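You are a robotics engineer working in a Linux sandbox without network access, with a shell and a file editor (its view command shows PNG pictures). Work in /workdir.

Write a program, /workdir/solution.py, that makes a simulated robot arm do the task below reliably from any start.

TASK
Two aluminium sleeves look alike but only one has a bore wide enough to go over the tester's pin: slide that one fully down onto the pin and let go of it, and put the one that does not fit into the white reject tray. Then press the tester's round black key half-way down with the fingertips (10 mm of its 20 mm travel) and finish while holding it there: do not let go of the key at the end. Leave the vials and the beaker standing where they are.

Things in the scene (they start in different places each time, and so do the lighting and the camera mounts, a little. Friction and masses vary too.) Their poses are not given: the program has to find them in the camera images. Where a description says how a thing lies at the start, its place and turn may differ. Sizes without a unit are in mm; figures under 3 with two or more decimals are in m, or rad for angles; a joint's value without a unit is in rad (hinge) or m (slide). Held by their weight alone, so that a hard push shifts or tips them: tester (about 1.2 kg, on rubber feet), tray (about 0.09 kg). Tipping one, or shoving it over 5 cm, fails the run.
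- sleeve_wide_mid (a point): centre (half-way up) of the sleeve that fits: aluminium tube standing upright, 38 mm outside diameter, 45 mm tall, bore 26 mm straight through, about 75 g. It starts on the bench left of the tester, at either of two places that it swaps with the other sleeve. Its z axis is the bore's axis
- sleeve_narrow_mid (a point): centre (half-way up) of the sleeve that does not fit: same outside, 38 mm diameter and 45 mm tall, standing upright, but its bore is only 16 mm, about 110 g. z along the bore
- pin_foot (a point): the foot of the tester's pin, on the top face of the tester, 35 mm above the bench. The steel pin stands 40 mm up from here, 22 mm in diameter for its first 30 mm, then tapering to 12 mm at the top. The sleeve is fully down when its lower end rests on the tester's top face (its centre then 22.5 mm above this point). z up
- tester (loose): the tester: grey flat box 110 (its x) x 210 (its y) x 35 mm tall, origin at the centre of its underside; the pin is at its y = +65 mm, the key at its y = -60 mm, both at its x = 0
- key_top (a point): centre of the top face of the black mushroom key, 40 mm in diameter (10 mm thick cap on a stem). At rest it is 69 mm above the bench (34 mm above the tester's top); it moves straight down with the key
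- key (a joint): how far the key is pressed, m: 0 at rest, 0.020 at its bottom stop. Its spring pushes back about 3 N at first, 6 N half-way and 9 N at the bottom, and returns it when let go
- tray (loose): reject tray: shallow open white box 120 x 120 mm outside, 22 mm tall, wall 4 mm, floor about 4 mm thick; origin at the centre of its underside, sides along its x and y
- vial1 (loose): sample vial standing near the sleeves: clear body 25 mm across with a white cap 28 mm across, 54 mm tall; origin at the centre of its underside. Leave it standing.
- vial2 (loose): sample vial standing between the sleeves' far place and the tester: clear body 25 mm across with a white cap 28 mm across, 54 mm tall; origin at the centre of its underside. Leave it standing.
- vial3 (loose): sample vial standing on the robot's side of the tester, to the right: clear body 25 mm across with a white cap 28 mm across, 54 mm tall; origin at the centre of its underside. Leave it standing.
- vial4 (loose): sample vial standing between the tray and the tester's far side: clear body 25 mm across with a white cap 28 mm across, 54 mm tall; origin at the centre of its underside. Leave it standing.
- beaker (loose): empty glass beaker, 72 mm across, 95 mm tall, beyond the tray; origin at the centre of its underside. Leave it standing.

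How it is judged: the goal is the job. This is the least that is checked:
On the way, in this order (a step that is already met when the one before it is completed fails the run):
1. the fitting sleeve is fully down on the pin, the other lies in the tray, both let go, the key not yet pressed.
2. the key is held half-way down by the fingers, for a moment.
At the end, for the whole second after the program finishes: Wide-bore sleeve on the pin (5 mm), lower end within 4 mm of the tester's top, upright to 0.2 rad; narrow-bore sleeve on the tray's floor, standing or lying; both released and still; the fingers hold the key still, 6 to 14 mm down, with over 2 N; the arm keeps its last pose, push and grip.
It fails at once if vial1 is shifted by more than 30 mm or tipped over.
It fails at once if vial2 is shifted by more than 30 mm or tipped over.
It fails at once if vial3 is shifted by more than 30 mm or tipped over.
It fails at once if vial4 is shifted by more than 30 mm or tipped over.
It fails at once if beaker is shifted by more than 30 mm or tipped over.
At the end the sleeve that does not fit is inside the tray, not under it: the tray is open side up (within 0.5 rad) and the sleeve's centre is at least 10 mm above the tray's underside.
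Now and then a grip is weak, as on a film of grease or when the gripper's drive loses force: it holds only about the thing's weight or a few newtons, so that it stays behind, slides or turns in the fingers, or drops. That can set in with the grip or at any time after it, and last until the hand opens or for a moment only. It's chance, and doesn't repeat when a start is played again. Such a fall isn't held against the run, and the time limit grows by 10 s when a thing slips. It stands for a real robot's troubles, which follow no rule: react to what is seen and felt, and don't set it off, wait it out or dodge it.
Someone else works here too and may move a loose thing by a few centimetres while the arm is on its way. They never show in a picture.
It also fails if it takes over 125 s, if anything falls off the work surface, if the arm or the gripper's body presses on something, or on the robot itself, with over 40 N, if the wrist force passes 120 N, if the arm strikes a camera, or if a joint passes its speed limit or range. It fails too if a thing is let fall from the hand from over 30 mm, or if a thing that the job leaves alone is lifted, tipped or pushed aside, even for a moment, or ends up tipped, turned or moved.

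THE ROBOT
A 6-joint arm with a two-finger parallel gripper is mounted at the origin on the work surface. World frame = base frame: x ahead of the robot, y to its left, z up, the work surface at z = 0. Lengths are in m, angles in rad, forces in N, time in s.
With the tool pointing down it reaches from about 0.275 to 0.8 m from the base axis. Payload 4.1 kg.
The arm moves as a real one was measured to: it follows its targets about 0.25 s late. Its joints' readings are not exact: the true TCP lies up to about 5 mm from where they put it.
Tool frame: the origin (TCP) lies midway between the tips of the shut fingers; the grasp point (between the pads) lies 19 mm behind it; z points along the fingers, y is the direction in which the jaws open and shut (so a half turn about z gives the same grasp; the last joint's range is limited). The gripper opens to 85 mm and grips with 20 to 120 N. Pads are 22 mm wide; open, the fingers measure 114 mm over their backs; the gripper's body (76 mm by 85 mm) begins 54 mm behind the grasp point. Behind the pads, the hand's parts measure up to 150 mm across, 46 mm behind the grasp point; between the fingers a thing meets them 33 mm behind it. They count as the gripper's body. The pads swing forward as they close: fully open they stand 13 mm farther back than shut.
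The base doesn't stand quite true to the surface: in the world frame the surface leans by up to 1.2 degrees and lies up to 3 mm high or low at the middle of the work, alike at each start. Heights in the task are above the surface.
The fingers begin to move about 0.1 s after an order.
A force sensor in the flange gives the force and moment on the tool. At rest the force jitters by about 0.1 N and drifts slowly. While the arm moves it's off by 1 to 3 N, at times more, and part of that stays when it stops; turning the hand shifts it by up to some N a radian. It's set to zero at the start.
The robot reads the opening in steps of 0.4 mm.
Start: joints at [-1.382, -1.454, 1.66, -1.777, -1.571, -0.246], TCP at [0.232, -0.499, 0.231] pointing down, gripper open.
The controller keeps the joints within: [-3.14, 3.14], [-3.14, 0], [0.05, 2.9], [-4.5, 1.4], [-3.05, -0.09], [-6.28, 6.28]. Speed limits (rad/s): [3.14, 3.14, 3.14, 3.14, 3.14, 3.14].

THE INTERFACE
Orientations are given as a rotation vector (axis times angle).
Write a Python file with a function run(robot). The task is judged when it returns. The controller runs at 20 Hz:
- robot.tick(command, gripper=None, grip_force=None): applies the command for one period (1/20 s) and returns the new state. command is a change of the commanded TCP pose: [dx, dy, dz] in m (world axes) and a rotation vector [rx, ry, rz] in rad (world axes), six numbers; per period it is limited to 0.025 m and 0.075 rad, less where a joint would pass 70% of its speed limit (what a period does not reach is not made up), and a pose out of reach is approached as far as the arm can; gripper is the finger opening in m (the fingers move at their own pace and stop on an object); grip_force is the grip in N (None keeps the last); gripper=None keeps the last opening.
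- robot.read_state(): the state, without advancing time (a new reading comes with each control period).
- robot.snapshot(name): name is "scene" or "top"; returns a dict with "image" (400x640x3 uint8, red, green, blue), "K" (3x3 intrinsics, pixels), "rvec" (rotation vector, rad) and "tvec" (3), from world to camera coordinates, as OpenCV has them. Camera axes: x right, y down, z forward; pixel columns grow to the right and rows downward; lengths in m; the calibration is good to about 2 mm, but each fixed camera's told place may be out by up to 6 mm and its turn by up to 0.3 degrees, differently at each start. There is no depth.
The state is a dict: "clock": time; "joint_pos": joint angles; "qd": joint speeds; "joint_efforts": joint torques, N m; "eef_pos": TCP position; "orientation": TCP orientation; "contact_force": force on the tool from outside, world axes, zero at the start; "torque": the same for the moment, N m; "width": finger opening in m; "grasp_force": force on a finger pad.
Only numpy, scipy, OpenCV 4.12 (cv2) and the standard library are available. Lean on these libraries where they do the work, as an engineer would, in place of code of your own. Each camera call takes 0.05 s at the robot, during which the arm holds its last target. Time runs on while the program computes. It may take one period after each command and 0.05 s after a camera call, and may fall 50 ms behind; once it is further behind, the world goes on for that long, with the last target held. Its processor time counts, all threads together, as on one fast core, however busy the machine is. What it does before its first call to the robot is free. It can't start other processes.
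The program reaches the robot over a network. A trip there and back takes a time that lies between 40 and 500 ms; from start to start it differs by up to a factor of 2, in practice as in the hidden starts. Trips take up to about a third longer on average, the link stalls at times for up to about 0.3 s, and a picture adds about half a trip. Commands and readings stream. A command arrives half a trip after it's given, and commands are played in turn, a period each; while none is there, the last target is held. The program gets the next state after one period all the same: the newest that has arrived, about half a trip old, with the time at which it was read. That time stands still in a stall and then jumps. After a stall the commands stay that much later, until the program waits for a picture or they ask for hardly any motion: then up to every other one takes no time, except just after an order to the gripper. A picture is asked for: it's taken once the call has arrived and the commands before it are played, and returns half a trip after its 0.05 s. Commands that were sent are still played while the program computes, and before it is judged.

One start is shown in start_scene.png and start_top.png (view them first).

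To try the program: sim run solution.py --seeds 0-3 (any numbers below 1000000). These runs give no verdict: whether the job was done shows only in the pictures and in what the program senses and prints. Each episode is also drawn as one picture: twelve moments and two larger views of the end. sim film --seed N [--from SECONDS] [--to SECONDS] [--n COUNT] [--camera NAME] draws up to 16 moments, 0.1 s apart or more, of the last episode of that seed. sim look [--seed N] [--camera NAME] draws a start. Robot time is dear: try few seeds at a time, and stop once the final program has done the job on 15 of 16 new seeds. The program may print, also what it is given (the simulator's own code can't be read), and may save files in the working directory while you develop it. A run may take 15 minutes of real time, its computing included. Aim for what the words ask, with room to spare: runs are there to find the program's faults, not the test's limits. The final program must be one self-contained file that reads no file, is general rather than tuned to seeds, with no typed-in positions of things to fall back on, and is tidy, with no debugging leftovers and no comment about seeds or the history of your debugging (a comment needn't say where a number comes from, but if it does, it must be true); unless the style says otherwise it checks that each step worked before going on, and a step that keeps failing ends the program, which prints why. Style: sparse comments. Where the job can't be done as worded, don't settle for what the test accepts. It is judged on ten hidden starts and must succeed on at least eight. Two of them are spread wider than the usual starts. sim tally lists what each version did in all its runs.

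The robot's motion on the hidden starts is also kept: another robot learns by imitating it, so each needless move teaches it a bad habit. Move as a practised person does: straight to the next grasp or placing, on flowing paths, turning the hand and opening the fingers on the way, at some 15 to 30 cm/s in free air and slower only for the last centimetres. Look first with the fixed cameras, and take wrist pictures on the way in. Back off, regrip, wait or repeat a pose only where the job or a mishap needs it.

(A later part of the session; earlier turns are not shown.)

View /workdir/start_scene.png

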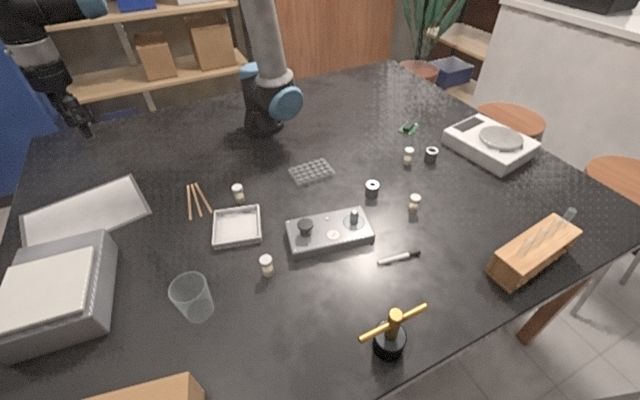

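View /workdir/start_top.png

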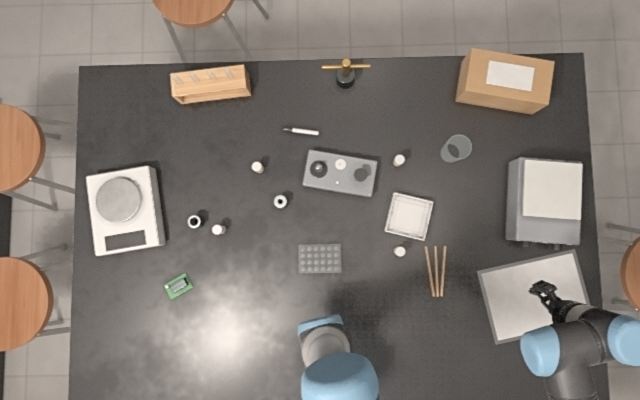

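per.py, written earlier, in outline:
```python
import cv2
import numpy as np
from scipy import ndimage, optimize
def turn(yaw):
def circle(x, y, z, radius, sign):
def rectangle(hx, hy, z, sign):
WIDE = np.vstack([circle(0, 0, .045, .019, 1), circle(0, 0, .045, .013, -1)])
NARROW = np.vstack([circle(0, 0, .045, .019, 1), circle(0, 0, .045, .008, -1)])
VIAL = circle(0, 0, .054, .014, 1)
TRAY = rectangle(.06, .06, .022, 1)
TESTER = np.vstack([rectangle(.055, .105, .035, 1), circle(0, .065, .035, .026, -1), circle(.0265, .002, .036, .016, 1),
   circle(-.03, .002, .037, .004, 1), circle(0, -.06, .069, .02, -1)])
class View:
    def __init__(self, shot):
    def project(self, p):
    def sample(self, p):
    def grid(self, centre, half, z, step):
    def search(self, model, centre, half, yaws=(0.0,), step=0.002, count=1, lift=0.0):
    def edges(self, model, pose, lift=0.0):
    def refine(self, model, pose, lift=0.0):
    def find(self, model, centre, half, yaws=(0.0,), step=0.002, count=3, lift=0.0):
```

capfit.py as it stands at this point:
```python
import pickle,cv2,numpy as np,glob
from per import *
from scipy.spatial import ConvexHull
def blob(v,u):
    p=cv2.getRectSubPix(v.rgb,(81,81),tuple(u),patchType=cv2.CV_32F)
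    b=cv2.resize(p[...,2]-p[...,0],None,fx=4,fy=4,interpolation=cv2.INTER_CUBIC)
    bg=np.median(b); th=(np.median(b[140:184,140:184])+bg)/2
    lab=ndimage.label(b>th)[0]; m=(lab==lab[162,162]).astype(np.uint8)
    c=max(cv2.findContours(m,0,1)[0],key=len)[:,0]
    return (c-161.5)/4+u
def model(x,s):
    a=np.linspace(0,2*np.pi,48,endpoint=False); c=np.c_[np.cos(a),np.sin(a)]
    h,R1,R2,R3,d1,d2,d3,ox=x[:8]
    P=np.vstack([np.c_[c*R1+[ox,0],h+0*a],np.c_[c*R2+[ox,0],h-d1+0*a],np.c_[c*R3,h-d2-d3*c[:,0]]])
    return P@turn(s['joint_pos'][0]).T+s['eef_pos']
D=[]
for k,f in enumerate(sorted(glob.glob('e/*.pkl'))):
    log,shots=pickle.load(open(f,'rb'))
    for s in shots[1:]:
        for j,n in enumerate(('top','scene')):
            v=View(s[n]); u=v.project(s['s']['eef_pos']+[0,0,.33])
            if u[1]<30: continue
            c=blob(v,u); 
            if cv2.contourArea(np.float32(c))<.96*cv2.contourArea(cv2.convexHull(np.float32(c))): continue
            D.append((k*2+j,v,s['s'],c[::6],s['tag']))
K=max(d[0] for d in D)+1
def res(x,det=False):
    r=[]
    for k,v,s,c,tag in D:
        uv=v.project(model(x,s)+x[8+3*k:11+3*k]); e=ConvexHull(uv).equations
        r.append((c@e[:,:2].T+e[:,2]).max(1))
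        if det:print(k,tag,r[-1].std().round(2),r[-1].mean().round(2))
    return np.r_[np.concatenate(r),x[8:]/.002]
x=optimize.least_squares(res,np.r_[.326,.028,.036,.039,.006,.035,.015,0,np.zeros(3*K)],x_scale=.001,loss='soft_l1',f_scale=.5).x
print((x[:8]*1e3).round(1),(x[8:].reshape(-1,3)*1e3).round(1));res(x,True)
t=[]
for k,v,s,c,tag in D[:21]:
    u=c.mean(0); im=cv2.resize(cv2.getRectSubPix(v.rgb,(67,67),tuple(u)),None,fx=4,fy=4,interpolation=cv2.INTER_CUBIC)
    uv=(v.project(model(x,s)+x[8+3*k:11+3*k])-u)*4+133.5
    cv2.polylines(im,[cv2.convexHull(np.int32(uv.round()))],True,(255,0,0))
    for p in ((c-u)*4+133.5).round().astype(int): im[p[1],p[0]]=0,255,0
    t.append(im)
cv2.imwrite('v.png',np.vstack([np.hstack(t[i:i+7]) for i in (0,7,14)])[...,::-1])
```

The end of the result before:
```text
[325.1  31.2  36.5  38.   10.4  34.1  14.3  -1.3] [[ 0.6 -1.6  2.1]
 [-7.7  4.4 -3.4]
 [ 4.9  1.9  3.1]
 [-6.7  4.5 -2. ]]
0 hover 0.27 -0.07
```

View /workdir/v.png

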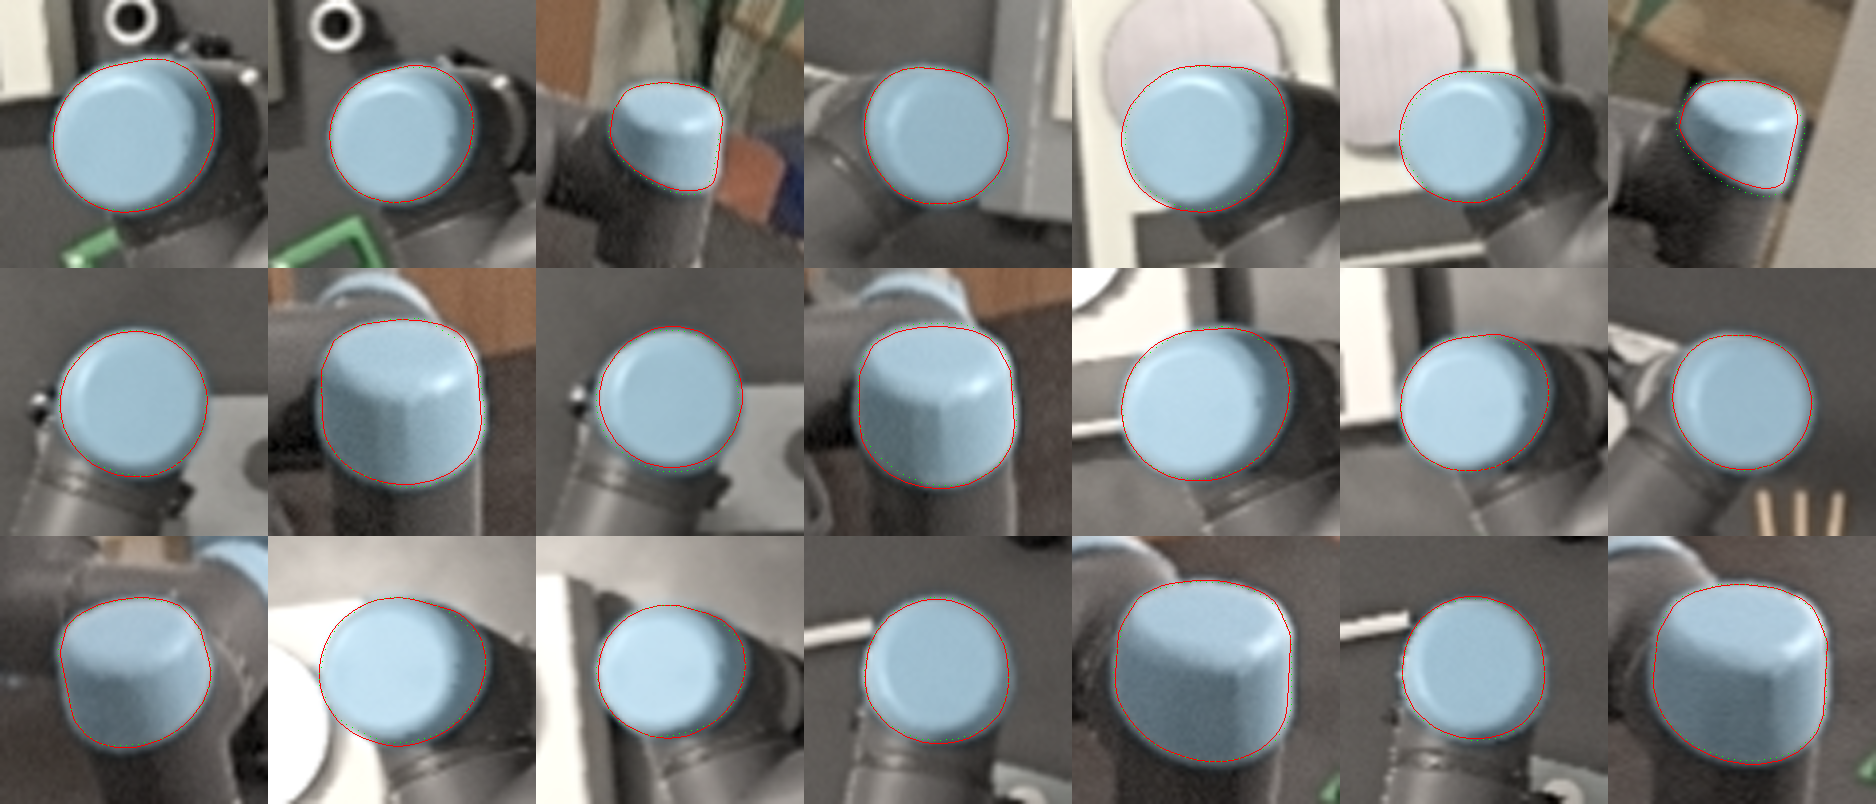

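```bash
cd /workdir; cat > t4.py <<'E'
from per import *
import pickle,time
d=pickle.load(open('d/000.pkl','rb'))['scene'][0]
ims=[]
for s in range(100,160):
    v=View(dict(d,image=cv2.imread(f'L/scene_{s}.png')[...,::-1].copy()))
    o=''
    for m in (WIDE,NARROW,VIAL):
        f=v.find(m,np.array([.48,.3]),(.25,.22),count=5)
        o+=' | '+' '.join(f'{x[1]:.2f}({x[0][0]*100:.0f},{x[0][1]*100:.0f})' for x in f[:4 if m is not VIAL else 2])
    f=v.find(TESTER,np.array([.58,0]),(.2,.2),np.arange(-.6,.6,.08),.004,2)
    print(s,o,[round(float(x[1]),2) for x in f])
E
python3 t4.py
```

```text
100  | 0.79(58,23) 0.51(50,23) 0.23(46,51) 0.22(60,20) | 0.97(58,23) 0.73(50,23) 0.41(59,21) 0.35(46,50) | 0.96(66,22) 0.91(49,35) [0.36, 0.18]
101  | 0.87(64,28) 0.51(44,31) 0.36(41,40) 0.26(39,44) | 0.96(64,28) 0.91(44,31) 0.39(52,37) 0.36(40,8) | 0.90(60,21) 0.88(53,37) [0.61, 0.29]
102  | 0.73(43,23) 0.48(55,39) 0.39(56,36) 0.35(35,37) | 0.88(43,23) 0.83(55,39) 0.47(43,34) 0.43(56,24) | 0.85(44,33) 0.84(57,24) [0.55, 0.28]
103  | 0.86(51,25) 0.59(67,27) 0.30(36,46) 0.25(44,52) | 0.95(67,27) 0.94(51,25) 0.39(41,39) 0.36(44,52) | 0.94(59,26) 0.89(62,23) [0.44, 0.23]
104  | 0.83(56,35) 0.63(54,26) 0.33(33,9) 0.29(31,45) | 0.92(54,26) 0.81(56,35) 0.60(43,46) 0.59(45,37) | 0.76(50,32) 0.76(48,40) [0.7, 0.35]
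105  | 0.79(50,26) 0.56(52,43) 0.31(36,42) 0.31(55,43) | 0.92(50,26) 0.88(52,43) 0.39(41,39) 0.36(44,8) | 0.92(61,20) 0.79(42,38) [0.67, 0.26]
106  | 0.84(57,32) 0.56(34,31) 0.32(60,13) 0.27(54,13) | 0.90(57,32) 0.86(34,31) 0.54(41,39) 0.45(34,8) | 0.90(59,25) 0.84(41,38) [0.73, 0.3]
107  | 0.85(49,27) 0.57(40,22) 0.30(34,8) 0.26(28,48) | 0.89(40,22) 0.86(49,27) 0.62(43,43) 0.49(62,24) | 0.92(62,23) 0.83(65,20) [0.74, 0.27]
108  | 0.72(57,37) 0.57(55,28) 0.34(37,43) 0.32(70,14) | 0.90(55,28) 0.86(57,37) 0.58(45,42) 0.53(58,21) | 0.79(58,21) 0.73(45,41) [0.81, 0.3]
109  | 0.95(69,24) 0.53(33,38) 0.34(35,45) 0.32(36,36) | 0.90(69,24) 0.78(33,38) 0.55(39,40) 0.37(59,28) | 0.89(60,28) 0.82(40,39) [0.72, 0.34]
110  | 0.59(49,34) 0.44(55,46) 0.33(64,14) 0.30(34,41) | 0.92(50,34) 0.59(55,46) 0.56(41,38) 0.52(59,25) | 0.80(59,25) 0.76(41,37) [0.8, 0.28]
111  | 0.83(58,36) 0.53(51,32) 0.31(49,13) 0.30(53,29) | 0.90(58,36) 0.83(51,31) 0.53(45,39) 0.47(49,13) | 0.83(59,24) 0.75(62,21) [0.75, 0.27]
112  | 0.64(35,36) 0.56(59,37) 0.34(66,9) 0.30(38,36) | 0.86(60,36) 0.71(35,36) 0.54(42,41) 0.51(58,22) | 0.78(59,22) 0.74(48,35) [0.63, 0.35]
113  | 0.83(48,27) 0.57(64,30) 0.36(40,44) 0.34(41,40) | 0.94(48,27) 0.91(64,30) 0.48(41,39) 0.47(61,11) | 0.96(57,19) 0.91(51,35) [0.49, 0.29]
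114  | 0.76(46,21) 0.59(53,25) 0.29(34,41) 0.27(34,48) | 0.88(53,25) 0.83(46,21) 0.45(39,41) 0.39(60,23) | 0.89(61,23) 0.84(63,20) [0.8, 0.29]
115  | 0.72(54,34) 0.57(56,24) 0.33(37,39) 0.32(64,11) | 0.92(56,24) 0.89(54,34) 0.48(45,38) 0.43(64,11) | 0.83(62,24) 0.78(45,37) [0.7, 0.26]
116  | 0.81(54,23) 0.51(52,36) 0.28(57,9) 0.27(56,20) | 0.93(54,23) 0.79(52,36) 0.44(40,39) 0.40(41,8) | 0.93(63,24) 0.86(41,38) [0.59, 0.29]
117  | 0.71(54,39) 0.54(50,27) 0.33(38,39) 0.28(47,39) | 0.83(50,27) 0.83(54,39) 0.58(47,40) 0.56(61,23) | 0.76(52,34) 0.75(65,19) [0.73, 0.37]
118  | 0.62(56,24) 0.41(53,38) 0.27(61,11) 0.22(57,11) | 0.77(56,25) 0.59(53,38) 0.45(38,10) 0.39(40,10) | 0.80(44,45) 0.80(64,22) [0.56, 0.27]
119  | 0.73(48,45) 0.57(44,22) 0.33(51,14) 0.30(35,44) | 0.92(44,22) 0.82(48,45) 0.54(39,40) 0.51(53,32) | 0.83(54,32) 0.81(44,36) [0.72, 0.34]
120  | 0.81(57,33) 0.55(41,24) 0.36(33,46) 0.35(59,31) | 0.85(57,33) 0.79(41,24) 0.49(32,46) 0.46(56,23) | 0.86(57,22) 0.85(41,36) [0.77, 0.31]
121  | 0.73(56,40) 0.60(56,23) 0.41(58,38) 0.30(37,43) | 0.92(56,23) 0.87(56,40) 0.45(37,9) 0.44(63,25) | 0.84(63,25) 0.78(44,38) [0.76, 0.28]
122  | 0.61(68,27) 0.56(40,38) 0.37(71,14) 0.34(65,16) | 0.91(68,27) 0.77(40,38) 0.46(37,10) 0.43(59,27) | 0.84(60,27) 0.80(46,39) [0.77, 0.32]
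123  | 0.84(46,17) 0.59(58,20) 0.40(55,11) 0.38(35,39) | 0.93(46,17) 0.92(58,20) 0.47(53,28) 0.36(62,9) | 0.84(53,28) 0.82(46,41) [0.7, 0.36]
124  | 0.69(40,39) 0.60(51,36) 0.38(63,13) 0.34(36,10) | 0.92(51,36) 0.82(40,39) 0.49(63,13) 0.47(38,33) | 0.83(59,24) 0.77(39,32) [0.78, 0.39]
125  | 0.80(49,42) 0.50(35,36) 0.28(50,39) 0.26(37,42) | 0.88(49,42) 0.84(35,36) 0.44(39,8) 0.42(42,41) | 0.95(61,19) 0.83(43,40) [0.62, 0.2]
126  | 0.82(56,33) 0.60(47,17) 0.36(63,13) 0.33(55,12) | 0.91(47,17) 0.85(56,33) 0.55(44,45) 0.52(34,10) | 0.78(60,25) 0.76(64,21) [0.7, 0.33]
127  | 0.77(56,33) 0.46(41,22) 0.36(38,40) 0.28(35,44) | 0.91(41,22) 0.90(56,32) 0.46(45,34) 0.46(59,22) | 0.84(59,22) 0.82(45,33) [0.64, 0.29]
128  | 0.70(45,39) 0.55(54,39) 0.30(33,11) 0.28(31,46) | 0.82(54,38) 0.76(46,39) 0.59(52,30) 0.58(36,40) | 0.89(53,29) 0.78(41,35) [0.75, 0.32]
129  | 0.66(41,21) 0.52(49,28) 0.37(37,38) 0.30(35,42) | 0.90(41,21) 0.90(49,28) 0.46(49,35) 0.39(37,37) | 0.90(63,19) 0.83(50,35) [0.62, 0.35]
130  | 0.87(58,35) 0.57(45,17) 0.35(52,9) 0.35(59,8) | 0.95(58,35) 0.92(45,17) 0.46(49,38) 0.40(43,9) | 0.95(62,23) 0.91(49,37) [0.72, 0.26]
131  | 0.78(55,24) 0.50(41,29) 0.33(33,43) 0.32(36,39) | 0.86(41,28) 0.85(55,24) 0.44(41,38) 0.41(36,38) | 0.95(59,19) 0.86(42,37) [0.54, 0.32]
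132  | 0.89(50,13) 0.63(55,30) 0.26(31,42) 0.23(31,49) | 0.93(55,30) 0.90(50,13) 0.53(40,41) 0.51(34,8) | 0.89(54,24) 0.83(57,21) [0.77, 0.32]
133  | 0.90(49,27) 0.58(54,32) 0.35(62,18) 0.31(57,18) | 0.95(54,32) 0.95(49,27) 0.45(48,40) 0.38(39,9) | 0.94(63,26) 0.89(48,39) [0.75, 0.26]
134  | 0.76(50,21) 0.54(67,24) 0.36(38,38) 0.30(36,42) | 0.96(67,24) 0.91(50,21) 0.55(44,38) 0.49(38,38) | 0.83(60,18) 0.79(44,38) [0.65, 0.35]
135  | 0.88(44,13) 0.38(53,41) 0.31(62,15) 0.23(68,11) | 0.96(44,13) 0.50(53,40) 0.31(41,52) 0.30(42,37) | 0.90(58,21) 0.87(43,36) [0.41, 0.19]
136  | 0.82(52,30) 0.55(59,40) 0.33(39,39) 0.31(68,13) | 0.94(52,30) 0.93(59,40) 0.51(73,13) 0.42(45,36) | 0.98(64,20) 0.88(46,35) [0.65, 0.27]
137  | 0.74(48,34) 0.53(38,30) 0.29(33,44) 0.27(40,28) | 0.85(48,34) 0.83(38,30) 0.52(41,46) 0.42(36,9) | 0.80(61,27) 0.77(65,23) [0.76, 0.32]
138  | 0.90(57,24) 0.48(33,32) 0.40(61,10) 0.28(55,9) | 0.95(57,24) 0.81(33,32) 0.46(46,39) 0.42(61,10) | 0.89(62,20) 0.84(64,17) [0.74, 0.29]
139  | 0.81(55,28) 0.53(43,29) 0.35(40,8) 0.28(32,43) | 0.85(55,28) 0.82(43,29) 0.55(43,41) 0.46(34,9) | 0.82(60,23) 0.75(48,35) [0.63, 0.3]
140  | 0.84(62,24) 0.44(48,36) 0.31(56,10) 0.29(33,42) | 0.85(62,24) 0.68(48,36) 0.57(42,43) 0.45(53,22) | 0.80(54,22) 0.75(58,18) [0.67, 0.28]
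141  | 0.57(58,27) 0.53(48,23) 0.27(66,11) 0.21(41,8) | 0.86(48,23) 0.74(58,27) 0.36(46,36) 0.35(60,19) | 0.91(60,20) 0.82(47,36) [0.63, 0.3]
142  | 0.70(58,38) 0.57(48,26) 0.32(37,37) 0.27(45,51) | 0.95(48,26) 0.91(58,38) 0.37(42,35) 0.36(45,51) | 0.94(63,19) 0.86(43,34) [0.62, 0.19]
143  | 0.74(47,31) 0.61(54,38) 0.33(33,9) 0.32(30,48) | 0.86(54,38) 0.78(47,31) 0.59(52,28) 0.59(39,39) | 0.76(53,27) 0.73(56,24) [0.77, 0.35]
144  | 0.89(57,24) 0.58(55,30) 0.35(35,39) 0.31(60,17) | 0.94(55,30) 0.93(57,24) 0.55(46,37) 0.51(60,17) | 0.94(65,24) 0.86(46,36) [0.76, 0.32]
145  | 0.93(69,24) 0.44(49,22) 0.27(72,22) 0.26(37,9) | 0.89(69,23) 0.81(49,22) 0.46(37,9) 0.46(39,9) | 0.94(62,25) 0.84(45,40) [0.38, 0.24]
146  | 0.78(43,16) 0.57(53,34) 0.31(38,10) 0.29(30,45) | 0.85(53,34) 0.80(43,16) 0.55(40,40) 0.48(33,10) | 0.79(54,22) 0.72(41,39) [0.59, 0.3]
147  | 0.73(44,25) 0.53(65,35) 0.40(39,36) 0.32(46,23) | 0.93(65,35) 0.88(44,25) 0.46(53,15) 0.45(52,34) | 0.86(63,22) 0.85(52,33) [0.64, 0.31]
148  | 0.74(52,21) 0.57(67,24) 0.37(38,40) 0.31(36,45) | 0.94(68,24) 0.87(52,21) 0.56(57,22) 0.50(44,43) | 0.81(44,42) 0.80(58,22) [0.77, 0.37]
149  | 0.63(40,32) 0.51(57,30) 0.37(57,9) 0.35(40,43) | 0.90(57,30) 0.79(40,32) 0.57(49,40) 0.53(60,22) | 0.79(60,22) 0.78(50,39) [0.8, 0.29]
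150  | 0.70(52,37) 0.57(39,20) 0.30(55,23) 0.26(33,10) | 0.89(39,20) 0.82(52,37) 0.51(37,41) 0.46(51,31) | 0.89(55,27) 0.87(52,30) [0.68, 0.3]
151  | 0.89(57,20) 0.61(66,26) 0.26(58,22) 0.24(36,44) | 0.96(66,26) 0.90(57,20) 0.53(51,43) 0.44(56,29) | 0.89(57,28) 0.83(52,42) [0.8, 0.3]
152  | 0.87(63,24) 0.52(54,35) 0.33(34,43) 0.31(37,39) | 0.92(63,24) 0.89(54,35) 0.55(43,37) 0.42(66,15) | 0.82(67,15) 0.73(43,37) [0.69, 0.35]
153  | 0.93(68,27) 0.56(46,13) 0.40(38,38) 0.34(54,13) | 0.97(68,27) 0.94(46,13) 0.49(61,15) 0.47(54,14) | 0.92(61,23) 0.86(44,39) [0.71, 0.29]
154  | 0.80(46,23) 0.62(63,30) 0.35(67,9) 0.32(34,42) | 0.95(63,30) 0.87(46,23) 0.51(67,9) 0.48(45,38) | 0.88(61,20) 0.79(46,37) [0.8, 0.36]
155  | 0.71(48,26) 0.53(63,27) 0.33(39,36) 0.31(63,24) | 0.96(63,27) 0.90(48,26) 0.40(47,35) 0.38(65,20) | 0.85(66,20) 0.83(48,34) [0.62, 0.27]
156  | 0.65(44,29) 0.61(38,19) 0.41(32,44) 0.33(62,19) | 0.90(38,19) 0.80(44,29) 0.55(40,45) 0.46(57,30) | 0.75(58,30) 0.73(46,38) [0.72, 0.29]
157  | 0.68(48,45) 0.59(49,19) 0.20(50,42) 0.20(69,13) | 0.90(49,19) 0.83(48,45) 0.39(46,40) 0.34(50,37) | 0.90(56,23) 0.84(47,39) [0.43, 0.27]
158  | 0.82(48,36) 0.58(52,27) 0.26(32,44) 0.25(69,11) | 0.93(52,27) 0.91(48,36) 0.53(53,22) 0.43(41,37) | 0.93(53,21) 0.84(56,18) [0.66, 0.26]
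159  | 0.72(61,43) 0.52(51,31) 0.37(40,42) 0.30(37,47) | 0.91(51,31) 0.81(61,43) 0.47(47,44) 0.45(64,20) | 0.78(65,20) 0.78(53,38) [0.55, 0.29]
```

```bash
cd /workdir; cat > solution.py <<'E'
"""Narrow sleeve into the tray, wide sleeve onto the pin, then hold the key half-way down."""
import cv2
import numpy as np
from scipy import ndimage, optimize
from scipy.spatial.transform import Rotation

cv2.setNumThreads(1)

DT = 0.05
FAST, NEAR, SLOW, CREEP = 0.28, 0.15, 0.03, 0.005
CARRY, HOVER = 0.125, 0.11
PAD = 0.019
GRIP, OPEN, RELEASE = 30.0, 0.066, 0.054
TESTER_TOP, PIN_LENGTH, KEY_TOP, KEY_PRESS, TRAY_FLOOR = 0.035, 0.04, 0.069, 0.01, 0.004
PIN, KEY = (0, 0.065), (0, -0.06)
BENCH_MIDDLE, BENCH_HALF = np.array([0.52, 0.0]), (0.3, 0.52)
UP = np.array([0, 0, 1.0])
TRIES = 4


class Failure(Exception):
    pass


class Slip(Exception):
    pass


def bench(p):
    """Height of the leaning bench in the robot's frame."""
    return 0.003 - 0.007 * p[1]


def above(p, height):
    return np.array([p[0], p[1], bench(p) + height])


def turn(yaw):
    c, s = np.cos(yaw), np.sin(yaw)
    return np.array([[c, -s, 0], [s, c, 0], [0, 0, 1]])


def apart(a, b):
    return np.hypot(a[0] - b[0], a[1] - b[1])


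# Edge models: rows of a point and the direction from its dark side to its bright side.
def circle(x, y, z, radius, bright_inside):
    a = np.linspace(0, 2 * np.pi, max(12, int(radius * 2400)), endpoint=False)
    n = np.c_[np.cos(a), np.sin(a), 0 * a]
    return np.c_[[x, y, z] + radius * n, -n if bright_inside else n]


def rectangle(hx, hy, z):
    rows = []
    for s in (-1, 1):
        rows += [(s * hx, y, z, -s, 0, 0) for y in np.linspace(-0.9, 0.9, int(hy * 450)) * hy]
        rows += [(x, s * hy, z, 0, -s, 0) for x in np.linspace(-0.9, 0.9, int(hx * 450)) * hx]
    return np.array(rows)


WIDE = np.vstack([circle(0, 0, 0.045, 0.019, True), circle(0, 0, 0.045, 0.013, False)])
NARROW = np.vstack([circle(0, 0, 0.045, 0.019, True), circle(0, 0, 0.045, 0.008, False)])
VIAL = circle(0, 0, 0.054, 0.014, True)
TRAY = rectangle(0.06, 0.06, 0.022)
TESTER = np.vstack([
    rectangle(0.055, 0.105, TESTER_TOP),
    circle(*PIN, TESTER_TOP, 0.0265, False),
    circle(*KEY, KEY_TOP, 0.02, False),
    circle(0.0265, 0.0025, 0.036, 0.016, True),  # dial
    circle(-0.03, 0.002, 0.037, 0.004, True),  # lamp
])


def wrist_cap(state):
    """Points spanning the blue cap on the tool axis, with the tool pointing down."""
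    a = np.linspace(0, 2 * np.pi, 48, endpoint=False)
    c, s = np.cos(a), np.sin(a)
    rings = np.vstack([np.c_[0.0312 * c - 0.0013, 0.0312 * s, 0.326 + 0 * a],
                       np.c_[0.0365 * c - 0.0013, 0.0365 * s, 0.3156 + 0 * a],
                       np.c_[0.038 * c, 0.038 * s, 0.292 - 0.0143 * c]])
    return rings @ turn(state["joint_pos"][0]).T + state["eef_pos"]


class Camera:
    def __init__(self, shot):
        self.K = np.asarray(shot["K"], float)
        self.told_R = cv2.Rodrigues(np.asarray(shot["rvec"], float))[0]
        self.told_eye = -self.told_R.T @ np.ravel(shot["tvec"])
        self.correct(np.zeros(6))

    def correct(self, fix):
        self.R = self.told_R @ cv2.Rodrigues(fix[:3])[0]
        self.eye = self.told_eye + fix[3:]

    def project(self, p):
        q = (p - self.eye) @ (self.K @ self.R).T
        return q[..., :2] / q[..., 2:]

    def locate(self, pixel, z):
        ray = self.R.T @ np.linalg.solve(self.K, [*pixel, 1])
        return self.eye + ray * (z - self.eye[2]) / ray[2]


class View:
    """One picture. Poses are (x, y, yaw); `floor` is the height of what a thing stands on."""

    def __init__(self, camera, image):
        self.camera, self.rgb = camera, image
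        self.grey = cv2.cvtColor(image, cv2.COLOR_RGB2GRAY).astype(np.float32) + 20

    def sample(self, p):
        uv = self.camera.project(p).astype(np.float32)
        values = cv2.remap(self.grey, uv[..., 0], uv[..., 1], cv2.INTER_CUBIC, borderMode=cv2.BORDER_REPLICATE)
        return np.maximum(values, 20)

    def plan(self, centre, half, height, step):
        """A level grid of points and the log brightness at each."""
        nx, ny = np.round(np.broadcast_to(half, 2) / step).astype(int)
        grid = np.mgrid[-nx:nx + 1, -ny:ny + 1, 0:1][..., 0].transpose(1, 2, 0) * step + above(centre, height)
        return grid, np.log(self.sample(grid))

    def edges(self, model, pose, floor):
        """Model points, normals, offsets to the nearest edges, contrast here and at those edges."""
        p = model[:, :3] @ turn(pose[2]).T + above(pose, floor)
        n = model[:, 3:] @ turn(pose[2]).T
        s = np.arange(-12, 13) * 0.0005
        profile = self.sample(p[:, None] + s[:, None] * n[:, None])
        rise = (profile[:, 6:] - profile[:, :-6]) / profile.mean(1, keepdims=True)
        w = np.maximum(rise - 0.6 * rise.max(1, keepdims=True), 0) + 1e-9
        contrast = np.tanh(rise / 0.15)
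        return p, n, w @ s[3:-3] / w.sum(1), contrast[:, 9], contrast.max(1)

    def refine(self, model, pose, floor=0.0):
        pose = np.array(pose, float)
        for _ in range(6):
            p, n, offset, _, peak = self.edges(model, pose, floor)
            w = np.maximum(peak, 0) ** 2 / (1 + (offset / 0.001) ** 2)
            r = p[:, :2] - pose[:2]
            J = np.c_[n[:, :2], r[:, 0] * n[:, 1] - r[:, 1] * n[:, 0]]
            pose += np.linalg.solve(J.T * w @ J + np.diag([1e-2, 1e-2, 1e-4]), J.T @ (w * offset))
        return pose, self.edges(model, pose, floor)[3].mean()

    def find(self, model, centre, half, yaws=(0.0,), count=4, floor=0.0):
        """(pose, score) of the best matches of an edge model, best first."""
        radius, height = np.hypot(*model[:, :2].T).max(), model[0, 2]
        step = 0.002 if radius < 0.05 else 0.004
        m = int(radius / step) + 3
        grid, plan = self.plan(centre, np.add(half, m * step), floor + height, step)
        slope = np.dstack([cv2.Sobel(plan, -1, 0, 1), cv2.Sobel(plan, -1, 1, 0)]) / np.float32(8 * step)
        slope /= np.hypot(slope[..., :1], slope[..., 1:]) + 25
        eye = self.camera.eye - above(centre, floor)
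        maps = []
        for yaw in yaws:
            p, n = model[:, :3] @ turn(yaw).T, model[:, 3:] @ turn(yaw).T
            p += (eye - p) * (height - p[:, 2:]) / (eye[2] - p[:, 2:])
            cells = np.clip(np.round(p[:, :2] / step).astype(int) + m, 0, 2 * m)
            template = np.zeros((2 * m + 1, 2 * m + 1, 2), np.float32)
            np.add.at(template, tuple(cells.T), n[:, :2])
            maps.append(cv2.matchTemplate(slope, template, cv2.TM_CCORR))
        best, score, fits = np.argmax(maps, 0), np.max(maps, 0), []
        for _ in range(count):
            j, i = cv2.minMaxLoc(score)[3]
            cv2.circle(score, (j, i), int(0.02 / step), -1e3, -1)
            fits.append(self.refine(model, [*grid[i + m, j + m, :2], yaws[best[i, j]]], floor))
        return sorted(fits, key=lambda fit: -fit[1])

    def find_tray(self, centre, half):
        """(pose, score) of the square that stands out brightest against its surround."""
        step, m = 0.003, 36
        grid, plan = self.plan(centre, np.add(half, m * step), 0.022, step)
        eye = self.camera.eye - above(centre, 0)
        fits = []
        for yaw in np.arange(-0.75, 0.8, 0.1):
            rim = 0.06 * np.array([[1, 1], [1, -1], [-1, -1], [-1, 1]]) @ turn(yaw)[:2, :2].T
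            wall = rim + (eye[:2] - rim) * 0.016 / eye[2]
            hull = cv2.convexHull(np.int32((np.vstack([rim, wall])[:, ::-1] / step + m) * 16))
            shape = cv2.fillConvexPoly(np.zeros((2 * m + 1, 2 * m + 1), np.uint8), hull, 1, shift=4)
            ring = cv2.dilate(shape, np.ones((9, 9))) - shape
            template = np.float32(shape / shape.sum() - ring / ring.sum())
            _, peak, _, (j, i) = cv2.minMaxLoc(cv2.matchTemplate(plan, template, cv2.TM_CCORR))
            fits.append((np.array([*grid[i + m, j + m, :2], yaw]), peak))
        return max(fits, key=lambda fit: fit[1])

    def find_cap(self, points):
        """Pixel at which the middle of the wrist cap's points is seen, or None."""
        uv = self.camera.project(points)
        middle = self.camera.project(points.mean(0))
        if np.any(uv < 8) or np.any(uv > np.subtract(self.grey.shape[::-1], 8)):
            return None
        patch = cv2.getRectSubPix(self.rgb, (81, 81), tuple(middle), patchType=cv2.CV_32F)
        blue = (patch[..., 2] - patch[..., 0]) / (patch.mean(2) + 60)
        blue = cv2.resize(blue, None, fx=4, fy=4, interpolation=cv2.INTER_CUBIC)
        labels = ndimage.label(blue > (np.median(blue[140:184, 140:184]) + np.median(blue)) / 2)[0]
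        seen = cv2.moments(np.uint8(labels == labels[162, 162]), True)
        model = cv2.moments(cv2.convexHull(np.float32((uv - middle) * 4 + 161.5)))
        if not 0.85 < seen["m00"] / model["m00"] < 1.15:
            return None
        return middle + [(seen[k] / seen["m00"] - model[k] / model["m00"]) / 4 for k in ("m10", "m01")]

    def outlines(self, centre):
        """Points on the edges of large bright things near a place."""
        grid, plan = self.plan(centre, 0.14, 0.045, 0.0025)
        plan -= np.median(plan)
        edge = cv2.Canny(np.uint8(np.clip(plan * 100 + 100, 0, 255)), 60, 120)
        edge[cv2.dilate(plan, np.ones((5, 5))) < 0.3] = 0
        _, labels, stats, _ = cv2.connectedComponentsWithStats(edge)
        long = np.hypot(stats[:, 2], stats[:, 3]) * 0.0025 > 0.08
        points = grid[long[labels] & (labels > 0)][::2]
        return points[np.hypot(*(points[:, :2] - centre[:2]).T) > 0.026]


class Thing:
    """Kept as the pixel where it was last seen, so that it follows the cameras' calibration."""

    def __init__(self, name, model, least_score, view, fit):
        self.name, self.model, self.least_score = name, model, least_score
        if fit[1] < least_score:
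            raise Failure(f"cannot see the {name}")
        self.place(view, fit[0])

    def place(self, view, pose, floor=0.0, lying=False):
        point = above(pose, floor + self.model[0, 2])
        self.camera, self.pixel, self.z = view.camera, view.camera.project(point), point[2]
        self.yaw, self.floor, self.lying = pose[2], floor, lying

    @property
    def pose(self):
        return np.array([*self.camera.locate(self.pixel, self.z)[:2], self.yaw])

    def point(self, local):
        return self.pose[:2] + turn(self.yaw)[:2, :2] @ local

    def covers(self, p, margin=0.0):
        local = turn(-self.yaw)[:2, :2] @ (p[:2] - self.pose[:2])
        return np.all(np.abs(local) < np.abs(self.model[:, :2]).max(0) + margin)

    def columns(self):
        """Upright cylinders (x, y, radius, top) that enclose it."""
        if self.model is TESTER:
            parts = [((x, y), 0.012, TESTER_TOP) for x in np.linspace(-0.045, 0.045, 6)
                     for y in np.linspace(-0.095, 0.095, 12)]
            parts += [(PIN, 0.019, TESTER_TOP + 0.045), (KEY, 0.02, KEY_TOP)]
        elif self.model is TRAY:
            parts = [(p, 0.004, 0.022) for p in TRAY[::2, :2]]
        else:
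            parts = [((0, 0), 0.029 if self.lying else np.abs(self.model[:, 0]).max(), self.model[0, 2])]
        pose, R = self.pose, turn(self.yaw)[:2, :2]
        return [(*(pose[:2] + R @ p), radius, bench(pose) + self.floor + top) for p, radius, top in parts]


class Scene:
    """Where things are, with both cameras calibrated against each other and against the arm."""

    def __init__(self, robot):
        self.robot, self.cameras, self.pairs, self.caps = robot, {}, [], []
        side = self.look("scene")
        top = self.first_top = self.look("top")
        fit = top.find(TESTER, BENCH_MIDDLE, (0.28, 0.3), np.arange(-1.2, 1.21, 0.08), 2)[0]
        self.tester = Thing("tester", TESTER, 0.4, top, fit)
        right = [BENCH_MIDDLE[0], min(self.tester.pose[1] - 0.1, -0.1) - 0.24]
        self.tray = Thing("tray", TRAY, 0.2, top, top.find_tray(np.array(right), (0.24, 0.22)))
        self.wide = Thing("wide sleeve", WIDE, 0.42, top, top.find(WIDE, BENCH_MIDDLE, BENCH_HALF)[0])
        self.things = [self.tester, self.tray, self.wide]
        fits = [f for f in top.find(NARROW, BENCH_MIDDLE, BENCH_HALF) if apart(f[0], self.wide.pose) > 0.03]
        self.narrow = Thing("narrow sleeve", NARROW, 0.5, top, fits[0])
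        self.things.append(self.narrow)
        fits = [f for f in top.find(VIAL, BENCH_MIDDLE, BENCH_HALF, count=10) if self.is_free(f[0], None)]
        self.vials = [Thing("vial", VIAL, 0.55, top, f) for f in fits[:4] if f[1] > 0.55]
        self.things += self.vials
        for thing, marks in ((self.wide, [(0, 0)]), (self.narrow, [(0, 0)]), (self.tester, [PIN, KEY])):
            pose, score = side.find(thing.model, thing.pose, 0.02, [thing.yaw], 1)[0]
            for mark in marks if score > thing.least_score else []:
                seen = [*(pose[:2] + turn(pose[2])[:2, :2] @ mark), thing.z]
                self.pairs.append((top.camera.project(np.array([*thing.point(mark), thing.z])),
                                   side.camera.project(np.array(seen)), thing.z))
        self.calibrate()

    def look(self, name):
        shot = self.robot.snapshot(name)
        return View(self.cameras.setdefault(name, Camera(shot)), shot["image"])

    def calibrate(self):
        top, side = self.cameras["top"], self.cameras["scene"]
        spread = np.repeat([0.0025, 0.004], 3)

        def residuals(x):
            top.correct(x[:6] * spread)
            side.correct(x[6:] * spread)
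            return np.concatenate([x]
                                  + [(side.project(top.locate(a, z)) - b) / 0.4 for a, b, z in self.pairs]
                                  + [(top.project(p) - pixel) / 0.4 for p, pixel in self.caps])

        residuals(optimize.least_squares(residuals, np.zeros(12), method="lm", xtol=1e-4).x)

    def sight_arm(self):
        """With the arm at rest, tie the cameras to it."""
        view = self.look("top")
        points = wrist_cap(self.robot.read_state())
        pixel = view.find_cap(points)
        if pixel is not None:
            self.caps.append((points.mean(0), pixel))
            self.calibrate()

    def is_free(self, p, but):
        return not any(t.covers(p, 0.006) for t in self.things if t is not but)

    def track(self, thing, view):
        """Follow a thing that may have been moved a little. False if it is not seen."""
        old = thing.pose
        if thing is self.tray:
            fits = [view.find_tray(old, 0.07)]
        elif thing is self.tester:
            fits = view.find(TESTER, old, 0.07, old[2] + np.arange(-0.48, 0.5, 0.06), 1)
        else:
            fits = [view.refine(thing.model, old, thing.floor)]
            if fits[0][1] < 0.6:
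                fits = view.find(thing.model, old, 0.06, floor=thing.floor)
                fits = [f for f in fits if apart(f[0], old) < 0.005 or self.is_free(f[0], thing)]
        if not fits or fits[0][1] < thing.least_score:
            return False
        pose = fits[0][0]
        if apart(pose, old) > 0.004 or (thing is self.tester and abs(pose[2] - old[2]) > 0.03):
            thing.place(view, pose, thing.floor)
        return True

    def check(self, thing):
        """Look again at a thing and at the vials around it, before the hand goes down."""
        for name in ("scene", "top"):
            view = self.look(name)
            if self.track(thing, view):
                for vial in self.vials:
                    if apart(vial.pose, thing.pose) < 0.14:
                        self.track(vial, view)
                return True
        return False

    def search(self, sleeve):
        raise Failure("lost")

    def best_hand(self, hands, p, opening, ignore, present):
        """Of some hand orientations, one that has room around the grasp point p and turns little."""
        y = opening / 2
        balls = [(x, s * (y + 0.007), z, 0.008) for s in (-1, 1) for x in (-0.005, 0.005) for z in (0.01, -0.005, -0.02)]
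        balls += [(0, s * b, z, 0.017) for s in (-1, 1) for b, z in ((y + 0.012, -0.04), (0.058, -0.058))]
        balls = np.array(balls + [(0, 0, z, 0.044) for z in (-0.08, -0.12, -0.16, -0.2)])
        centres = p + np.einsum("hij,bj->hbi", hands.as_matrix(), balls[:, :3])[:, :, None]

        def room(columns):
            c = np.reshape(columns, (-1, 4))
            across = np.linalg.norm(centres[..., :2] - c[:, :2], axis=-1) - c[:, 2]
            over = centres[..., 2] - c[:, 3]
            gap = np.where(over > 0, np.hypot(np.maximum(across, 0), over), across) - balls[:, 3:]
            return gap.min((1, 2), initial=0.022)

        known = room([c for t in self.things if t not in ignore for c in t.columns()])
        other = room([(q[0], q[1], 0, bench(q) + 0.07) for q in self.first_top.outlines(p)
                      if not any(t.covers(q, 0.02) for t in (self.tester, self.tray))])
        merit = known + 0.6 * np.minimum(other, 0.015) - 0.002 * (hands * present.inv()).magnitude()
        return hands[int(merit.argmax())]


def hand(yaw, lean=0.0):
    """Tool pointing down, its x along `yaw`, its body leaning that way by `lean`."""
    yaw, lean = np.broadcast_arrays(yaw, lean)
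    return Rotation.from_euler("ZYX", np.stack([yaw, lean, np.full(yaw.shape, np.pi)], -1))


class Arm:
    def __init__(self, robot):
        self.robot, self.state = robot, robot.read_state()
        self.p, self.R = np.array(self.state["eef_pos"]), Rotation.from_rotvec(self.state["orientation"])
        self.home = self.p, self.R
        self.holding = False

    @property
    def yaw(self):
        x = self.R.apply([1, 0, 0])
        return np.arctan2(x[1], x[0])

    def force(self):
        return np.array(self.robot.read_state()["contact_force"])

    def tick(self, p=None, R=None, opening=None):
        p, R = self.p if p is None else p, self.R if R is None else R
        self.state = self.robot.tick(np.r_[p - self.p, (R * self.R.inv()).as_rotvec()], opening, GRIP)
        self.p, self.R = np.array(p), R
        if self.holding and self.state["width"] < 0.028:
            raise Slip

    def hold(self, seconds, opening=None):
        for _ in range(round(seconds / DT)):
            self.tick(opening=opening)

    def settle(self):
        for _ in range(40):
            if np.linalg.norm(self.state["eef_pos"] - self.p) < 0.0007:
                return
            self.tick()

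    def path(self, legs, blend):
        """Poses, one a period, along legs (point, speed[, orientation]) with rounded corners."""
        times, knots, R = [0.0], [np.r_[self.p, self.R.as_quat()]], self.R
        for p, speed, *rest in legs:
            goal = rest[0] if rest else R
            q = goal.as_quat() * np.sign(goal.as_quat() @ knots[-1][3:])
            times.append(times[-1] + max(np.linalg.norm(p - knots[-1][:3]) / speed, (goal * R.inv()).magnitude(), 1e-3))
            knots.append(np.r_[p, q])
            R = goal
        window = np.hanning(round(blend / DT) + 2)[1:-1]
        t = np.arange(2 - len(window), np.ceil(times[-1] / DT) + len(window)) * DT
        rows = np.transpose([np.convolve(np.interp(t, times, k), window / window.sum(), "valid")
                             for k in np.transpose(knots)])
        return [(row[:3], Rotation.from_quat(row[3:])) for row in rows]

    def move(self, *legs, opening=None, blend=0.5):
        """Follow the legs; the fingers go to `opening` once the first leg is done."""
        poses = self.path(legs, blend)
        first = np.linalg.norm(legs[0][0] - self.p) / legs[0][1] + blend / 2 if len(legs) > 1 else 0
        for i, (p, R) in enumerate(poses):
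            self.tick(p, R, opening if i * DT >= first else None)

    def travel(self, goal, R, height, opening=None):
        """Rise clear of things and go to the goal, keeping away from the base."""
        legs, start = [], self.p
        if start[2] < bench(start) + height - 0.02:
            start = above(start, height)
            legs.append((start, NEAR + 0.05))
        line = goal - start
        share = -(start[:2] @ line[:2]) / max(line[:2] @ line[:2], 1e-9)
        nearest = start + share * line
        if 0.1 < share < 0.9 and np.hypot(*nearest[:2]) < 0.34:
            nearest[:2] *= 0.34 / np.hypot(*nearest[:2])
            legs.append((nearest, FAST, Rotation.from_rotvec((R * self.R.inv()).as_rotvec() * share) * self.R))
        self.move(*legs, (goal, FAST, R), opening=opening)

    def lower(self, xy, stages, yielding=False):
        """Go down through (z, speed) stages until something carries the load; return that z, or None."""
        rest, shift = self.force(), np.zeros(3)
        legs = [(np.array([*xy, z]), speed) for z, speed in stages]
        for p, R in self.path(legs, 0.25):
            self.tick(p + shift, R)
            force, here = self.state["contact_force"] - rest, np.array(self.state["eef_pos"])
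            sideways = np.hypot(*force[:2])
            creeping = here[2] < stages[-2][0] + 0.003
            if force[2] > (3.0 if creeping else 8.0) + min(sideways, 10.0):
                self.contact = force
                self.tick(np.array([*self.p[:2], min(here[2], self.p[2] + 0.024)]))
                return here[2]
            if yielding and sideways > 2.5:
                shift[:2] += force[:2] / sideways * min(sideways - 2.5, 8.0) * 0.0003 * DT
        return None

    def let_go(self):
        self.holding = False
        self.hold(0.2, RELEASE)


class Job:
    def __init__(self, robot):
        self.scene = Scene(robot)
        self.arm = Arm(robot)

    def upright_hand(self, p, opening, ignore):
        hands = hand(self.arm.yaw + np.linspace(-np.pi / 2, np.pi / 2, 37))
        return self.scene.best_hand(hands, p, opening, ignore, self.arm.R)

    def pick(self, sleeve):
        """Grip the sleeve; return the TCP's height over its underside and its offset in the tool frame."""
        arm, scene = self.arm, self.scene
        hang = 0.015
        R = self.upright_hand(above(sleeve.pose, sleeve.floor + hang + PAD), OPEN, [sleeve])
        arm.travel(above(sleeve.pose, HOVER + sleeve.floor), R, HOVER, OPEN)
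        if not scene.check(sleeve):
            raise Slip
        goal = above(sleeve.pose, sleeve.floor + hang)
        R = self.upright_hand(goal + PAD * UP, OPEN, [sleeve])
        arm.move((goal + 0.07 * UP, NEAR, R), (goal + 0.02 * UP, NEAR), (goal, 0.06), blend=0.35)
        arm.hold(0.1)
        arm.hold(0.35, 0.0)
        scene.sight_arm()
        self.confirm_grip()
        along = R.apply([1, 0, 0])[:2] @ (sleeve.pose[:2] - goal[:2])
        return hang, np.array([along, 0, 0])

    def confirm_grip(self):
        arm = self.arm
        for _ in range(TRIES):
            for _ in range(30):
                arm.tick()
                if arm.state["grasp_force"] > 0.6 * GRIP or arm.state["width"] < 0.028:
                    break
            if not 0.028 < arm.state["width"] < 0.043:
                raise Slip
            if arm.state["grasp_force"] > 0.6 * GRIP:
                arm.holding = True
                return
            print("weak grip: gripping again")
            arm.hold(0.3, RELEASE)
            arm.hold(0.9, 0.0)
        raise Failure("the gripper has no force")

    def reject(self):
        arm, scene = self.arm, self.scene
        hang, _ = self.pick(scene.narrow)
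        R = self.upright_hand(above(scene.tray.pose, TRAY_FLOOR + hang + PAD), RELEASE, [scene.narrow])
        arm.travel(above(scene.tray.pose, CARRY), R, CARRY)
        if not scene.check(scene.tray):
            raise Failure("cannot see the tray")
        x, y, z = above(scene.tray.pose, TRAY_FLOOR + hang)
        touch = arm.lower((x, y), [(z + 0.05, NEAR), (z + 0.02, 0.09), (z + 0.004, SLOW), (z - 0.012, CREEP)])
        print("tray", touch and touch - z)
        arm.let_go()
        scene.sight_arm()
        scene.things.remove(scene.narrow)

    def fit(self):
        arm, scene = self.arm, self.scene
        hang, offset = self.pick(scene.wide)
        R = self.upright_hand(above(scene.tester.point(PIN), TESTER_TOP + hang + PAD), RELEASE,
                              [scene.wide, scene.tester])

        def seat():
            return above(scene.tester.point(PIN), TESTER_TOP + hang) - R.apply(offset)

        arm.travel(above(seat(), CARRY), R, CARRY)
        if not scene.check(scene.tester):
            raise Failure("cannot see the tester")
        x, y, z = seat()
        tip = z + PIN_LENGTH
        if apart(arm.p, (x, y)) > 0.004:
            arm.move((np.array([x, y, tip + 0.03]), NEAR), blend=0.3)
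        touch = arm.lower((x, y), [(tip + 0.006, 0.1), (tip - 0.012, 0.018), (z + 0.004, SLOW), (z - 0.012, CREEP)], True)
        print("pin", touch and touch - z, offset, arm.p[:2] - (x, y))
        if touch is not None and touch > z + 0.028:
            raise Failure("missed")
        arm.let_go()
        arm.hold(0.2)

    def press(self):
        arm, scene = self.arm, self.scene
        arm.travel(above(scene.tester.point(KEY), HOVER), arm.R, HOVER, 0.0)
        if not scene.check(scene.tester):
            raise Failure("cannot see the tester")
        top = above(scene.tester.point(KEY), KEY_TOP)
        felt = []
        for p, R in arm.path([(top + 0.012 * UP, 0.1), (top - KEY_PRESS * UP, SLOW)], 0.3):
            arm.tick(p, R)
            felt.append((arm.state["eef_pos"][2], arm.state["contact_force"][2]))
        for _ in range(22):
            arm.tick()
            felt.append((arm.state["eef_pos"][2], arm.state["contact_force"][2]))
        z, force = np.transpose(felt)
        levels = top[2] + np.arange(-0.012, 0.012, 0.00025)
        depth = levels[:, None] - z
        misfit = np.std(force - (3 + 300 * depth) * (depth > 0), axis=1)
        level = levels[misfit.argmin()]
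        print("key", level - top[2], misfit.min(), force[-1] - force[0])
        if abs(level - KEY_PRESS - z[-1]) > 0.0015:
            arm.move((arm.p + (level - KEY_PRESS - z[-1]) * UP, SLOW), blend=0.3)
            arm.settle()


def run(robot):
    try:
        job = Job(robot)
        job.reject()
        job.fit()
        job.press()
    except Failure as reason:
        print("Stopped:", reason)
E
cat > devtail.py <<'E'

import pickle, os, traceback
_run = run
class Rec:
    def __init__(s, r): s.r=r; s.log=[]; s.shots=[]; s.p=r.read_state()['eef_pos'].copy(); s.g=None
    def read_state(s): return s.r.read_state()
    def tick(s,c,g=None,f=None):
        g=HOOK(s,g); st=s.r.tick(c,g,f); s.p=s.p+c[:3]; s.log.append(dict(st,cmd=s.p.copy(),g=g)); return st
    def snapshot(s,n):
        d=s.r.snapshot(n); s.shots.append(dict(d,name=n,s=s.r.read_state(),i=len(s.log))); return d
HOOK=lambda s,g:g
def run(robot):
    r=Rec(robot)
    try: _run(r)
    except Exception: print(traceback.format_exc())
    f=f'r/{len(os.listdir("r")):03d}.pkl'; print('log',f); pickle.dump((r.log,r.shots),open(f,'wb'))
E
mkdir -p r; cat > off.py <<'E'
import pickle,cv2,numpy as np,time,solution as S
class R:
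    def __init__(s,d): s.d=d
    def snapshot(s,n): return s.d[n]
for f in ('e/000.pkl','e/001.pkl'):
    d=pickle.load(open(f,'rb'))[1][0]; t=time.process_time(); sc=S.Scene(R(d)); print(time.process_time()-t)
    print([(t.name,t.pose.round(4)) for t in sc.things])
    t=time.process_time();print(sc.best_hand(S.hand(np.linspace(-2.7,.5,37)),S.above(sc.wide.pose,.034),.066,[sc.wide],S.hand(-1.1)).as_euler('ZYX'),time.process_time()-t)
    for s in pickle.load(open(f,'rb'))[1][1:]:
        v=S.View(sc.cameras['top'],s['top']['image']); P=S.wrist_cap(s['s']); print(s['tag'],v.find_cap(P)-v.camera.project(P.mean(0)))
        v=S.View(sc.cameras['scene'],s['scene']['image']); print('   tray',v.find_tray(sc.tray.pose,.07))
E
python3 off.py
```

```text
0.23917163400000008
[('tester', array([ 0.5523, -0.1097,  0.0474])), ('tray', array([ 0.4428, -0.3504, -0.15  ])), ('wide sleeve', array([ 0.4666,  0.4319, -0.    ])), ('narrow sleeve', array([ 0.3886,  0.3131, -0.    ])), ('vial', array([ 0.4074,  0.4116, -0.    ])), ('vial', array([ 0.6368,  0.2507, -0.    ])), ('vial', array([ 0.3412, -0.1744, -0.    ])), ('vial', array([ 0.6696, -0.2358, -0.    ]))]
[-0.3         0.          3.14159265] 0.0123309840000001
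hover [ 0.4558816  -0.39544691]
   tray (array([ 0.44283384, -0.35040825, -0.25      ]), 0.80316561460495)
Traceback (most recent call last):
  File "/workdir/off.py", line 10, in <module>
    v=S.View(sc.cameras['top'],s['top']['image']); P=S.wrist_cap(s['s']); print(s['tag'],v.find_cap(P)-v.camera.project(P.mean(0)))
                                                                                         ~~~~~~~~~~~~~^~~~~~~~~~~~~~~~~~~~~~~~~~~~
TypeError: unsupported operand type(s) for -: 'NoneType' and 'float'
```

```bash
cd /workdir; sed -i 's/b=cv2.resize(p\[...,2\]-p\[...,0\],/b=cv2.resize((p[...,2]-p[...,0])\/(p.mean(2)+60),/' capfit.py; python3 capfit.py
```

View /workdir/v.png

```text
[325.2  32.2  38.6  39.9  11.8  37.6  14.1  -1. ] [[-0.  -2.1  1.2]
 [-8.   3.4 -2.4]
 [ 4.6  1.3  2.6]
 [-6.8  3.8 -1.1]]
0 hover 0.44 0.21
0 grip 0.36 0.29
1 grip 0.62 0.27
0 tray 0.55 -0.05
0 hover 0.41 -0.75
0 grip 0.49 -0.48
1 grip 0.97 0.71
0 pin 0.65 -0.0
1 pin 0.68 0.33
0 down 0.87 0.05
1 down 0.8 0.19
2 hover 0.53 -0.14
2 grip 0.53 0.1
2 tray 0.24 0.13
3 tray 0.29 0.07
2 hover 0.5 -0.57
2 grip 0.63 0.07
2 pin 0.64 -0.02
3 pin 0.51 0.0
2 down 0.39 -0.01
3 down 0.52 -0.09
```

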